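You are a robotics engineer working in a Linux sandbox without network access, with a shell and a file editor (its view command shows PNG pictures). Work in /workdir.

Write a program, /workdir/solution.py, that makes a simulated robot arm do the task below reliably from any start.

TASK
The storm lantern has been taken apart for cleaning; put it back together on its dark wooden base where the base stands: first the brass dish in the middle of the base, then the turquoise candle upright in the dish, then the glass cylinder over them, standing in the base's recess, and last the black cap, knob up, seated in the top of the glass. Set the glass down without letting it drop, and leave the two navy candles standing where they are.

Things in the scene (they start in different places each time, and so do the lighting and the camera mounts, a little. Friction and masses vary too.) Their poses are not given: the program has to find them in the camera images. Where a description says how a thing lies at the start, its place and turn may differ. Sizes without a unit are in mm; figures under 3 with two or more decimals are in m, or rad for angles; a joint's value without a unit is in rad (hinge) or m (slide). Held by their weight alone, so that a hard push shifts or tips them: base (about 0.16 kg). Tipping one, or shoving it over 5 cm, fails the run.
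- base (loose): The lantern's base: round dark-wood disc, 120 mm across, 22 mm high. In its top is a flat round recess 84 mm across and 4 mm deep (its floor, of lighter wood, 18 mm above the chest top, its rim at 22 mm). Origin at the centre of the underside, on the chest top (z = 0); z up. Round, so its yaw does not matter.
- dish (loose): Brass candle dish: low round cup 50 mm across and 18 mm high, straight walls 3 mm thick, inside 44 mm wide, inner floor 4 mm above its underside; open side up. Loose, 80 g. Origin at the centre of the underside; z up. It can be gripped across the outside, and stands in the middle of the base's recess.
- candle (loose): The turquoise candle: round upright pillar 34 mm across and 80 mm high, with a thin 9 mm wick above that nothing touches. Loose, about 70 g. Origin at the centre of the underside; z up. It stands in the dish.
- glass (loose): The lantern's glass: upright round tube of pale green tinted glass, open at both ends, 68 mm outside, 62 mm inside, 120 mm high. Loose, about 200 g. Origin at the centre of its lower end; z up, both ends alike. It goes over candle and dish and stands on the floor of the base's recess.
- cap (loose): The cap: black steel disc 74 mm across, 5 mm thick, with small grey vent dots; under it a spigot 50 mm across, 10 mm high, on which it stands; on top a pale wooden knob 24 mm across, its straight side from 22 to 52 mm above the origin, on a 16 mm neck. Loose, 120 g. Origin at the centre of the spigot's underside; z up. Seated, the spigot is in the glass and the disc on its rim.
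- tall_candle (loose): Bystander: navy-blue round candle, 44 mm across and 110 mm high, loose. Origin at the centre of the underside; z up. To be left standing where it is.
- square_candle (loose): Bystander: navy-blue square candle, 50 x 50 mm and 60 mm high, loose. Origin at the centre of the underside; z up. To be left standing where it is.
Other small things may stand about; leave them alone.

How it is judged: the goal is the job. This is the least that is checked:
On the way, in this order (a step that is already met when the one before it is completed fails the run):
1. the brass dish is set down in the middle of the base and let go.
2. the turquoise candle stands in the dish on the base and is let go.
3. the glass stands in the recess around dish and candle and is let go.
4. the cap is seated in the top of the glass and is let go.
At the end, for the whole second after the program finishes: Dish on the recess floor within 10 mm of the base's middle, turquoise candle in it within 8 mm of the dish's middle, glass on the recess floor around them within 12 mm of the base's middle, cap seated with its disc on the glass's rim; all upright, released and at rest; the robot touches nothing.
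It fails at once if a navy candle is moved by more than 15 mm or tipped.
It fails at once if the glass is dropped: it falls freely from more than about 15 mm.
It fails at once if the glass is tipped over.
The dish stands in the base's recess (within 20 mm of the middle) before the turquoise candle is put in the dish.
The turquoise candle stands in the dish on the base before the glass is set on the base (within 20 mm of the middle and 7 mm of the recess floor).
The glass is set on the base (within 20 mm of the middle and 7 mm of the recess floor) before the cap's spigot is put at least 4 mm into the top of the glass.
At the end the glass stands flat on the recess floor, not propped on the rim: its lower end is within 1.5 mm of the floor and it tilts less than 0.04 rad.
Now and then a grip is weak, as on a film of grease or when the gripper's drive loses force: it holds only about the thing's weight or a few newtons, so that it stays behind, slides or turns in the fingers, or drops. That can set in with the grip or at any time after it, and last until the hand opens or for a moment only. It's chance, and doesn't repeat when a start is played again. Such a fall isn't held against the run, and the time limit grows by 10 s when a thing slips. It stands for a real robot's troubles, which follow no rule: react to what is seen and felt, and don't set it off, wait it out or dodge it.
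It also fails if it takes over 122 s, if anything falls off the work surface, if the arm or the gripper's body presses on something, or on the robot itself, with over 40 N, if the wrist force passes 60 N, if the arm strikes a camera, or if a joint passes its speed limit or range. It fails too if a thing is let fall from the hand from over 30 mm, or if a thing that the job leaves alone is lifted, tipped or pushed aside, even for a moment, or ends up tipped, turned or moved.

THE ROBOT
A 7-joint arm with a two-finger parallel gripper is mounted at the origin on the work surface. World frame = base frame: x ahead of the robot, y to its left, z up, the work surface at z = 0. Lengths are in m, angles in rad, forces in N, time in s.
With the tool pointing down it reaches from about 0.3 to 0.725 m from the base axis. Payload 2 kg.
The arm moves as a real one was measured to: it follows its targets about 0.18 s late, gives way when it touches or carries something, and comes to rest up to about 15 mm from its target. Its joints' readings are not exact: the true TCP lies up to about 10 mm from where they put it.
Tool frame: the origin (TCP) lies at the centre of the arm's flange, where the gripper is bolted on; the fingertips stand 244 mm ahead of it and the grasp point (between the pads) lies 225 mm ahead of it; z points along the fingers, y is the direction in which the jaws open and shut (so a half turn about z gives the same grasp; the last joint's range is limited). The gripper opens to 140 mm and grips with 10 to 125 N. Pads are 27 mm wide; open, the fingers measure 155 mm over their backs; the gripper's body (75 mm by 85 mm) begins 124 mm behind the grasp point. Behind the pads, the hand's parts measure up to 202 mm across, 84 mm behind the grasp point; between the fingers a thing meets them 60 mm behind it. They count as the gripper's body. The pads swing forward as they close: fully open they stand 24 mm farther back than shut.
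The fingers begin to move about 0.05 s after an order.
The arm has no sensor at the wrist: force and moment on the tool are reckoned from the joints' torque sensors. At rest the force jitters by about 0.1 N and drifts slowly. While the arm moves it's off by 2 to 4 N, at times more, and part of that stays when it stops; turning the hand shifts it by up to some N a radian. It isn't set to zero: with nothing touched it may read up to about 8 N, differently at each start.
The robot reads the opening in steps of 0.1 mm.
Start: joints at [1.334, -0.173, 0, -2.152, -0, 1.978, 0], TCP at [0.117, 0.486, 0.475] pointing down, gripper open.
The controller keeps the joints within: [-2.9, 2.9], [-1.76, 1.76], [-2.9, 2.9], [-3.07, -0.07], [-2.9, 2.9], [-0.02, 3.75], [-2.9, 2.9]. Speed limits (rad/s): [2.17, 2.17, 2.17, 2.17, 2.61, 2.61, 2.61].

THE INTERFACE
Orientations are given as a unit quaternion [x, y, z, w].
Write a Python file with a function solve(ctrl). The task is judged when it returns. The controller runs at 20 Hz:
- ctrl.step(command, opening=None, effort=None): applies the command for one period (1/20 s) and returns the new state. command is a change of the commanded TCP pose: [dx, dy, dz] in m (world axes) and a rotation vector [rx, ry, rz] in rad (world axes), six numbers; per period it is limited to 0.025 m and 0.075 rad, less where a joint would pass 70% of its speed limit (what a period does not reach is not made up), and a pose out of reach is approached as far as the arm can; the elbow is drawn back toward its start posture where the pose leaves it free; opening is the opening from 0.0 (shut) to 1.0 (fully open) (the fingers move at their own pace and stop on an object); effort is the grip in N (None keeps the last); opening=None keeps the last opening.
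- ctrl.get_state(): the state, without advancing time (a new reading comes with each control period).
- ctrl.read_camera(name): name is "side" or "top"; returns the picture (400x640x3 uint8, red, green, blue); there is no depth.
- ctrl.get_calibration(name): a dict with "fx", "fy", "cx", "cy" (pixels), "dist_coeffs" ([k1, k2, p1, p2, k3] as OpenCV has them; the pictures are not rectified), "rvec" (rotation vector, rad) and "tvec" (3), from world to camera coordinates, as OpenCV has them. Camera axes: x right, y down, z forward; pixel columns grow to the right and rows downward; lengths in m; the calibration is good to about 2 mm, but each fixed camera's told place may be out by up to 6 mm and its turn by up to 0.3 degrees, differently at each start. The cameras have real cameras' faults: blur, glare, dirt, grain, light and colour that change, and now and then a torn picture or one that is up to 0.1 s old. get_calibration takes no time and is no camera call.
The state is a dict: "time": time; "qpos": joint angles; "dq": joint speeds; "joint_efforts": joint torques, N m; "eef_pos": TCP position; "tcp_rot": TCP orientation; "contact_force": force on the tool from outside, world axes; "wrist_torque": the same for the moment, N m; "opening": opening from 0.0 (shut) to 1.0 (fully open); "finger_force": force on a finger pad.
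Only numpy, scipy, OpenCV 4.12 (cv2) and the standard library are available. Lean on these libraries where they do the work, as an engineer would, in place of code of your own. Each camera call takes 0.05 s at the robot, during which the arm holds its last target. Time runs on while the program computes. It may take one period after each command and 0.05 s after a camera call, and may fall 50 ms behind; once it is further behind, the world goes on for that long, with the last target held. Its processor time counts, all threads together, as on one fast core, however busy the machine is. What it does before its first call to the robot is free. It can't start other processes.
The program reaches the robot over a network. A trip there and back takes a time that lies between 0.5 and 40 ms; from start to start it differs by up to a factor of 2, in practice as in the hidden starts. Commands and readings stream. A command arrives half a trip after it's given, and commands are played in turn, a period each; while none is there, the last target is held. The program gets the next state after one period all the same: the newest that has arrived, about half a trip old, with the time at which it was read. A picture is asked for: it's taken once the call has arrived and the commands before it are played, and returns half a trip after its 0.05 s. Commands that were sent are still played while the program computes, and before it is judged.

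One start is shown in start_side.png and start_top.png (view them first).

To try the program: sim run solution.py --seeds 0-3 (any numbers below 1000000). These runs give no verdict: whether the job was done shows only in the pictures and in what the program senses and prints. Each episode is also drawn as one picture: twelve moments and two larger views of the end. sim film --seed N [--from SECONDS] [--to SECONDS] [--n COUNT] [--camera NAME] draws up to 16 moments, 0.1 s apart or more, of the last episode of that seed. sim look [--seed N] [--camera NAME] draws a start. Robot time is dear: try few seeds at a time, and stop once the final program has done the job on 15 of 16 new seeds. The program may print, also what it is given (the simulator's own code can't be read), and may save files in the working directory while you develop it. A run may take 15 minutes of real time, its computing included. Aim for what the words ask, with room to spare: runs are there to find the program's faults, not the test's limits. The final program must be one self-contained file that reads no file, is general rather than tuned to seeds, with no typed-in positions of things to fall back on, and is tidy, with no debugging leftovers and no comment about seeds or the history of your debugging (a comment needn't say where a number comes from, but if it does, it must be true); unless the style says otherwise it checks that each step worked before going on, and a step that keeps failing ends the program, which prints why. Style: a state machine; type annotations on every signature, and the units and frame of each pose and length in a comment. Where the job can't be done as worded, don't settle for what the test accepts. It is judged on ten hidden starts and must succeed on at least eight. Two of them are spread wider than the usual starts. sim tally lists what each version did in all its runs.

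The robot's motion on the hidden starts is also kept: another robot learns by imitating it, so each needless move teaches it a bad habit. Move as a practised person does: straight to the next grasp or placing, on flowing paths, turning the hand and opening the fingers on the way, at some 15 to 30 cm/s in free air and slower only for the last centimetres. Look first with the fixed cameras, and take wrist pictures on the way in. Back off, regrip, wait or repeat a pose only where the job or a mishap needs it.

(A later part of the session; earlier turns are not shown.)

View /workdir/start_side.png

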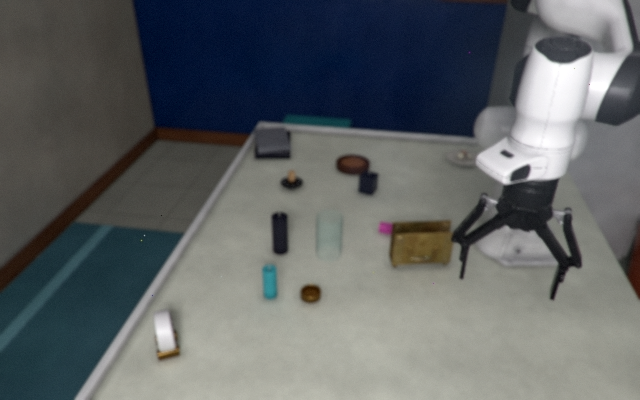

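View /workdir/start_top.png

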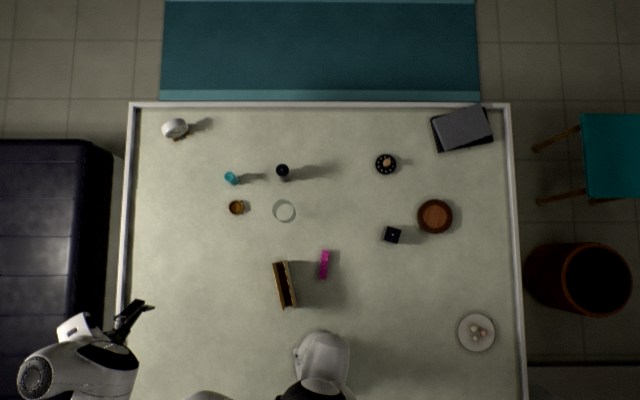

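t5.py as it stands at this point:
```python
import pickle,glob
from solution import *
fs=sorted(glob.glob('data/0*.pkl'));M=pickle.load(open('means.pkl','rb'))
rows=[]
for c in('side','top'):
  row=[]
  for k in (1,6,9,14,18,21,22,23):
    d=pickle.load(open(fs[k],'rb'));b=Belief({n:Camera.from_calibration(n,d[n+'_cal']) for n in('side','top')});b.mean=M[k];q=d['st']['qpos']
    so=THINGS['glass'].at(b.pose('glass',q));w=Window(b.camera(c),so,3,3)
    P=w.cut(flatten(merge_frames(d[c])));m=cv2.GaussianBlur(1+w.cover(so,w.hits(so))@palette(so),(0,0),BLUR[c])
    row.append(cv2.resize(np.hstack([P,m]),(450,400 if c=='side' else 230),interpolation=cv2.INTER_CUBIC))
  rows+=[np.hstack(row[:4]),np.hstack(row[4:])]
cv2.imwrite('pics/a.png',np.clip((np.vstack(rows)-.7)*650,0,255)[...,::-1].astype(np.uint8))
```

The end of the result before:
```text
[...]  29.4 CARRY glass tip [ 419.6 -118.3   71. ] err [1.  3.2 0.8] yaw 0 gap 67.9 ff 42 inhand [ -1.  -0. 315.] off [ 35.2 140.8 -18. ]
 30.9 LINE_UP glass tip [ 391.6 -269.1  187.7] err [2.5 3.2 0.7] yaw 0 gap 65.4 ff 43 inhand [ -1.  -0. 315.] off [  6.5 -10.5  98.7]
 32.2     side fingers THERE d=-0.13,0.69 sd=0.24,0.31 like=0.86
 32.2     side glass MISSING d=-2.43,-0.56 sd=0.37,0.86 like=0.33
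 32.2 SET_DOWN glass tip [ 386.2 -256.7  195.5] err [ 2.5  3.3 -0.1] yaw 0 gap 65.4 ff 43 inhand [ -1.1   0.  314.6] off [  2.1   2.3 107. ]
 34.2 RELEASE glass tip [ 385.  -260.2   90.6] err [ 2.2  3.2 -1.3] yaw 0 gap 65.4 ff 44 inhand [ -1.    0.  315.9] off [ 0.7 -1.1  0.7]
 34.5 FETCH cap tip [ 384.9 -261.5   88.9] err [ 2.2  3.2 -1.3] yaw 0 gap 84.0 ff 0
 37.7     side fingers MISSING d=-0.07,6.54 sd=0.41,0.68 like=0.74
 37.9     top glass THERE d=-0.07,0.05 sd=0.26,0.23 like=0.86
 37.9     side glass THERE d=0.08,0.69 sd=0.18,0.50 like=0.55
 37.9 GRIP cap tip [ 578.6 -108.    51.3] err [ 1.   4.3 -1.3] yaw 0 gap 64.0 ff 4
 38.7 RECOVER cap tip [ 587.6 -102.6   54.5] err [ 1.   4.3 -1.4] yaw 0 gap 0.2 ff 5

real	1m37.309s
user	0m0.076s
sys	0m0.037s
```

```bash
cd /workdir; cat > tr.py <<'E'
import pickle,sys,numpy as np,cv2
L=pickle.load(open(f'logs/{sys.argv[1]}.pkl','rb'));S=L['steps']
t0,t1=(float(sys.argv[2]),float(sys.argv[3])) if len(sys.argv)>2 else (0,999)
S=[s for s in S if t0<=s[0]['time']<=t1]
t=np.array([s[0]['time'] for s in S])
P=[('meant cm',np.array([s[2] for s in S])*100),('err mm',np.array([s[3][:3] for s in S])*1e3),('err mrad',np.array([s[3][3:] for s in S])*1e3),('cmd mm',np.array([s[1][0][:3] for s in S])*1e3),('F',np.array([s[0]['contact_force'] for s in S])),('gap/ff',np.array([[s[0]['opening']*140,s[0]['finger_force']] for s in S]))]
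W,H=1800,210;im=np.full((H*len(P),W,3),255,np.uint8)
X=lambda a:(a-t[0])/(t[-1]-t[0])*(W-60)+50
for k,(n,v) in enumerate(P):
    lo,hi=v.min(),v.max();Y=lambda a:H*k+H-15-(a-lo)/(hi-lo)*(H-30)
    cv2.line(im,(0,int(Y(0))),(W,int(Y(0))),(200,200,200))
    for j in range(v.shape[1]): cv2.polylines(im,[np.c_[X(t),Y(v[:,j])].astype(np.int32)],False,[(0,0,255),(0,160,0),(255,0,0)][j],1,cv2.LINE_AA)
    cv2.putText(im,f'{n} {hi:.1f}',(0,H*k+18),0,.5,0);cv2.putText(im,f'{lo:.1f}',(0,H*k+H-8),0,.5,0)
for i in range(1,len(S)):
    if S[i][4]!=S[i-1][4]: cv2.line(im,(int(X(t[i])),0),(int(X(t[i])),im.shape[0]),(210,210,210));cv2.putText(im,f'{S[i][4][:4]}{t[i]:.0f}',(int(X(t[i])),H+(i%3)*12),0,.4,0)
cv2.imwrite('pics/a.png',im)
E
python3 tr.py 0
```

View /workdir/pics/a.png

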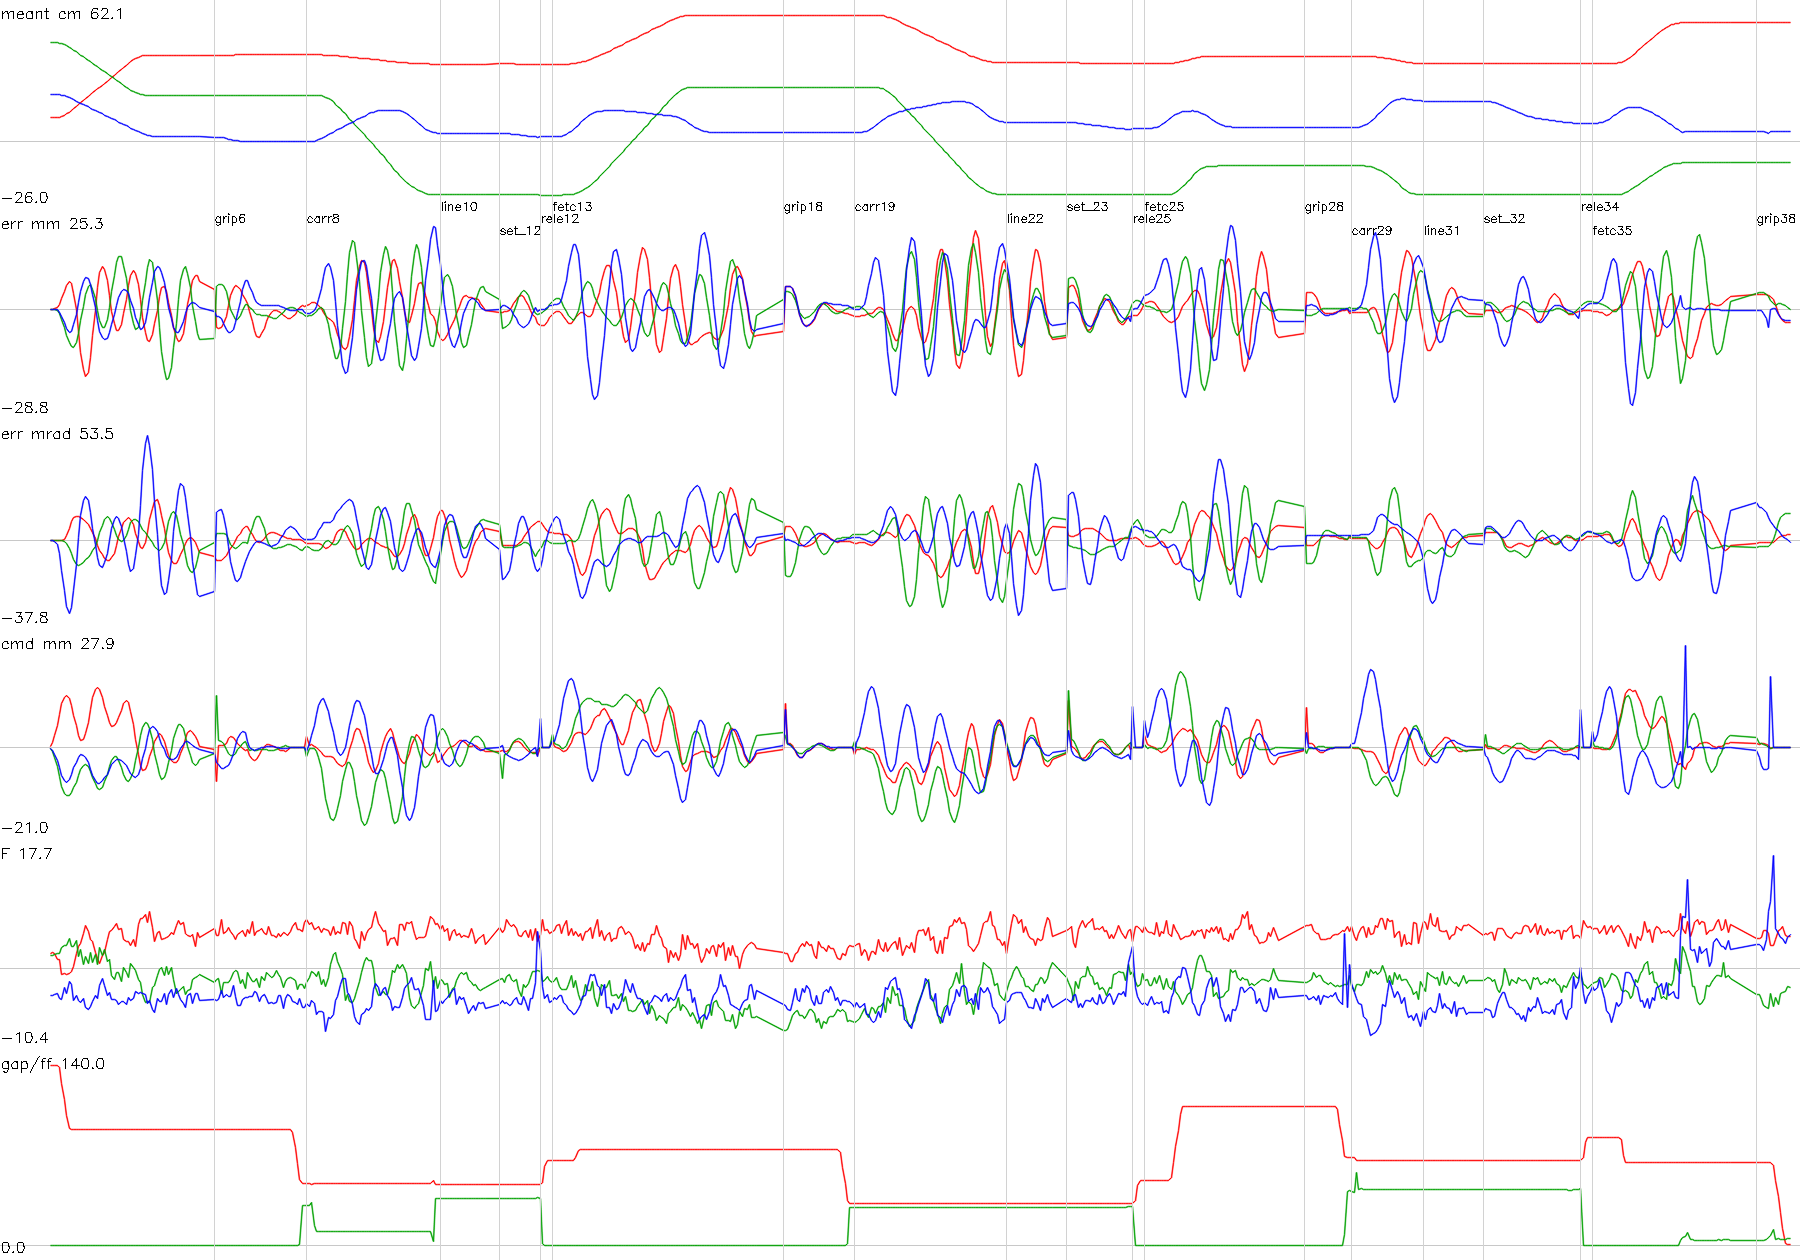

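```bash
cd /workdir; cat > idn.py <<'E'
import pickle,numpy as np
from scipy.spatial.transform import Rotation as R
from scipy.optimize import least_squares
np.set_printoptions(precision=3,suppress=True,linewidth=200)
S=pickle.load(open('logs/0.pkl','rb'))['steps']
t=np.array([s[0]['time'] for s in S]);P=np.array([s[0]['eef_pos'] for s in S]);D=np.array([s[1][0] for s in S])
print(np.abs(D).max(0),np.bincount(np.rint(np.diff(t)*20).astype(int)))
C=np.cumsum(D,0);C[:,:3]+=P[0]
Rm=R.from_quat([s[0]['tcp_rot'] for s in S]);Rc=[Rm[0]]
for d in D: Rc.append(R.from_rotvec(d[3:])*Rc[-1])
e=(Rm*R.concatenate(Rc[1:]).inv()).as_rotvec()
Y=np.c_[P,C[:,3:]+e]
def sim(p,c,y0):
    w,z,dl,f,b=p;y=y0;v=0;out=[];h=.005
    cc=np.interp(np.arange(len(c)*10)*h-dl,np.arange(len(c))*.05+.025,c)
    for i,u in enumerate(cc):
        fr=np.clip(v/.002,-1,1)*f
        v+=h*(w*w*(u+b-y-fr)-2*z*w*v);y+=h*v
        if i%10==9: out.append(y)
    return np.array(out)
for a,b in((2,5.3),(7.5,11.2),(12.6,16.7),(19,23.2),(25.1,28),(34.5,36.3)):
    m=(t>a)&(t<b)
    for k in range(6):
        r=least_squares(lambda p:(sim(p,C[m,k],Y[m,k][0])-Y[m,k])*1e3,[12,1,.05,.002,0],x_scale=[1,.1,.01,.001,.001],diff_step=1e-2,bounds=([1,0,0,0,-.03],[40,5,.3,.03,.03]))
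        print(a,k,r.x*[1,1,1,1e3,1e3],'lag %.3f'%(2*r.x[1]/r.x[0]+r.x[2]),'rms %.1f'%np.sqrt(np.mean(r.fun**2)))
E
python3 idn.py
```

```text
[0.016 0.021 0.028 0.01  0.025 0.062] [  0 674   0   0   0   0   4   0   0   0   0   3]
2 0 [10.265  0.571  0.102  2.04   2.238] lag 0.213 rms 6.0
2 1 [27.004  0.858  0.204  0.    -0.491] lag 0.268 rms 5.1
2 2 [10.519  0.658  0.131  2.965 -3.311] lag 0.256 rms 1.9
2 3 [25.7    3.779  0.198  0.    -5.815] lag 0.492 rms 6.3
2 4 [11.579  3.834  0.2    4.613 12.957] lag 0.862 rms 6.0
2 5 [20.931  1.19   0.148  3.711 -8.8  ] lag 0.262 rms 6.5
7.5 0 [10.829  1.308  0.187  6.594 -1.702] lag 0.429 rms 4.9
7.5 1 [10.567  0.548  0.128  2.679  1.65 ] lag 0.232 rms 2.7
7.5 2 [ 8.442  0.592  0.097  4.28  -1.753] lag 0.237 rms 1.7
7.5 3 [36.157  4.217  0.201  0.    -0.244] lag 0.434 rms 4.9
7.5 4 [28.599  1.709  0.183  1.339  5.115] lag 0.303 rms 6.4
7.5 5 [  5.641   1.877   0.07    0.003 -25.556] lag 0.735 rms 7.4
12.6 0 [19.333  2.416  0.108  0.     5.37 ] lag 0.358 rms 4.4
12.6 1 [17.23   0.693  0.156  1.838  1.278] lag 0.237 rms 2.1
12.6 2 [ 9.742  0.513  0.125  5.125 -0.767] lag 0.230 rms 2.8
12.6 3 [9.902 3.439 0.24  0.    2.492] lag 0.934 rms 7.1
12.6 4 [21.226  0.732  0.167 13.196 -3.196] lag 0.236 rms 9.4
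12.6 5 [ 11.541   1.202   0.101   0.    -10.185] lag 0.309 rms 3.7
19 0 [26.787  1.788  0.187  1.109  2.777] lag 0.321 rms 3.8
19 1 [11.261  0.527  0.135  0.323  0.765] lag 0.229 rms 2.9
19 2 [10.899  0.571  0.143  2.306 -1.138] lag 0.248 rms 2.3
19 3 [ 9.867  1.417  0.157  7.602 -9.129] lag 0.444 rms 7.4
19 4 [23.933  0.864  0.174 10.334  9.705] lag 0.247 rms 10.3
19 5 [19.313  1.474  0.131  2.62  -9.668] lag 0.284 rms 9.4
25.1 0 [6.357 0.476 0.017 0.    3.037] lag 0.167 rms 3.0
25.1 1 [10.052  0.578  0.113  2.001 -0.235] lag 0.228 rms 0.9
25.1 2 [ 9.881  0.606  0.123  3.833 -0.721] lag 0.246 rms 2.2
25.1 3 [15.277  1.659  0.233  4.329  2.513] lag 0.451 rms 5.6
25.1 4 [14.858  0.471  0.161  4.581  3.178] lag 0.224 rms 6.3
25.1 5 [11.334  0.678  0.157 13.437  1.854] lag 0.277 rms 8.6
34.5 0 [10.06   0.813  0.088 15.649  7.763] lag 0.249 rms 0.6
34.5 1 [ 8.544  0.451  0.095  0.    -0.806] lag 0.200 rms 0.5
34.5 2 [ 7.128  0.384  0.06  12.447 -1.984] lag 0.167 rms 1.1
34.5 3 [ 8.839  0.374  0.169 13.542 -0.919] lag 0.254 rms 4.5
34.5 4 [29.339  2.279  0.125 13.005 -0.007] lag 0.280 rms 6.6
34.5 5 [ 2.787  0.148  0.    13.476  7.883] lag 0.106 rms 6.4
```

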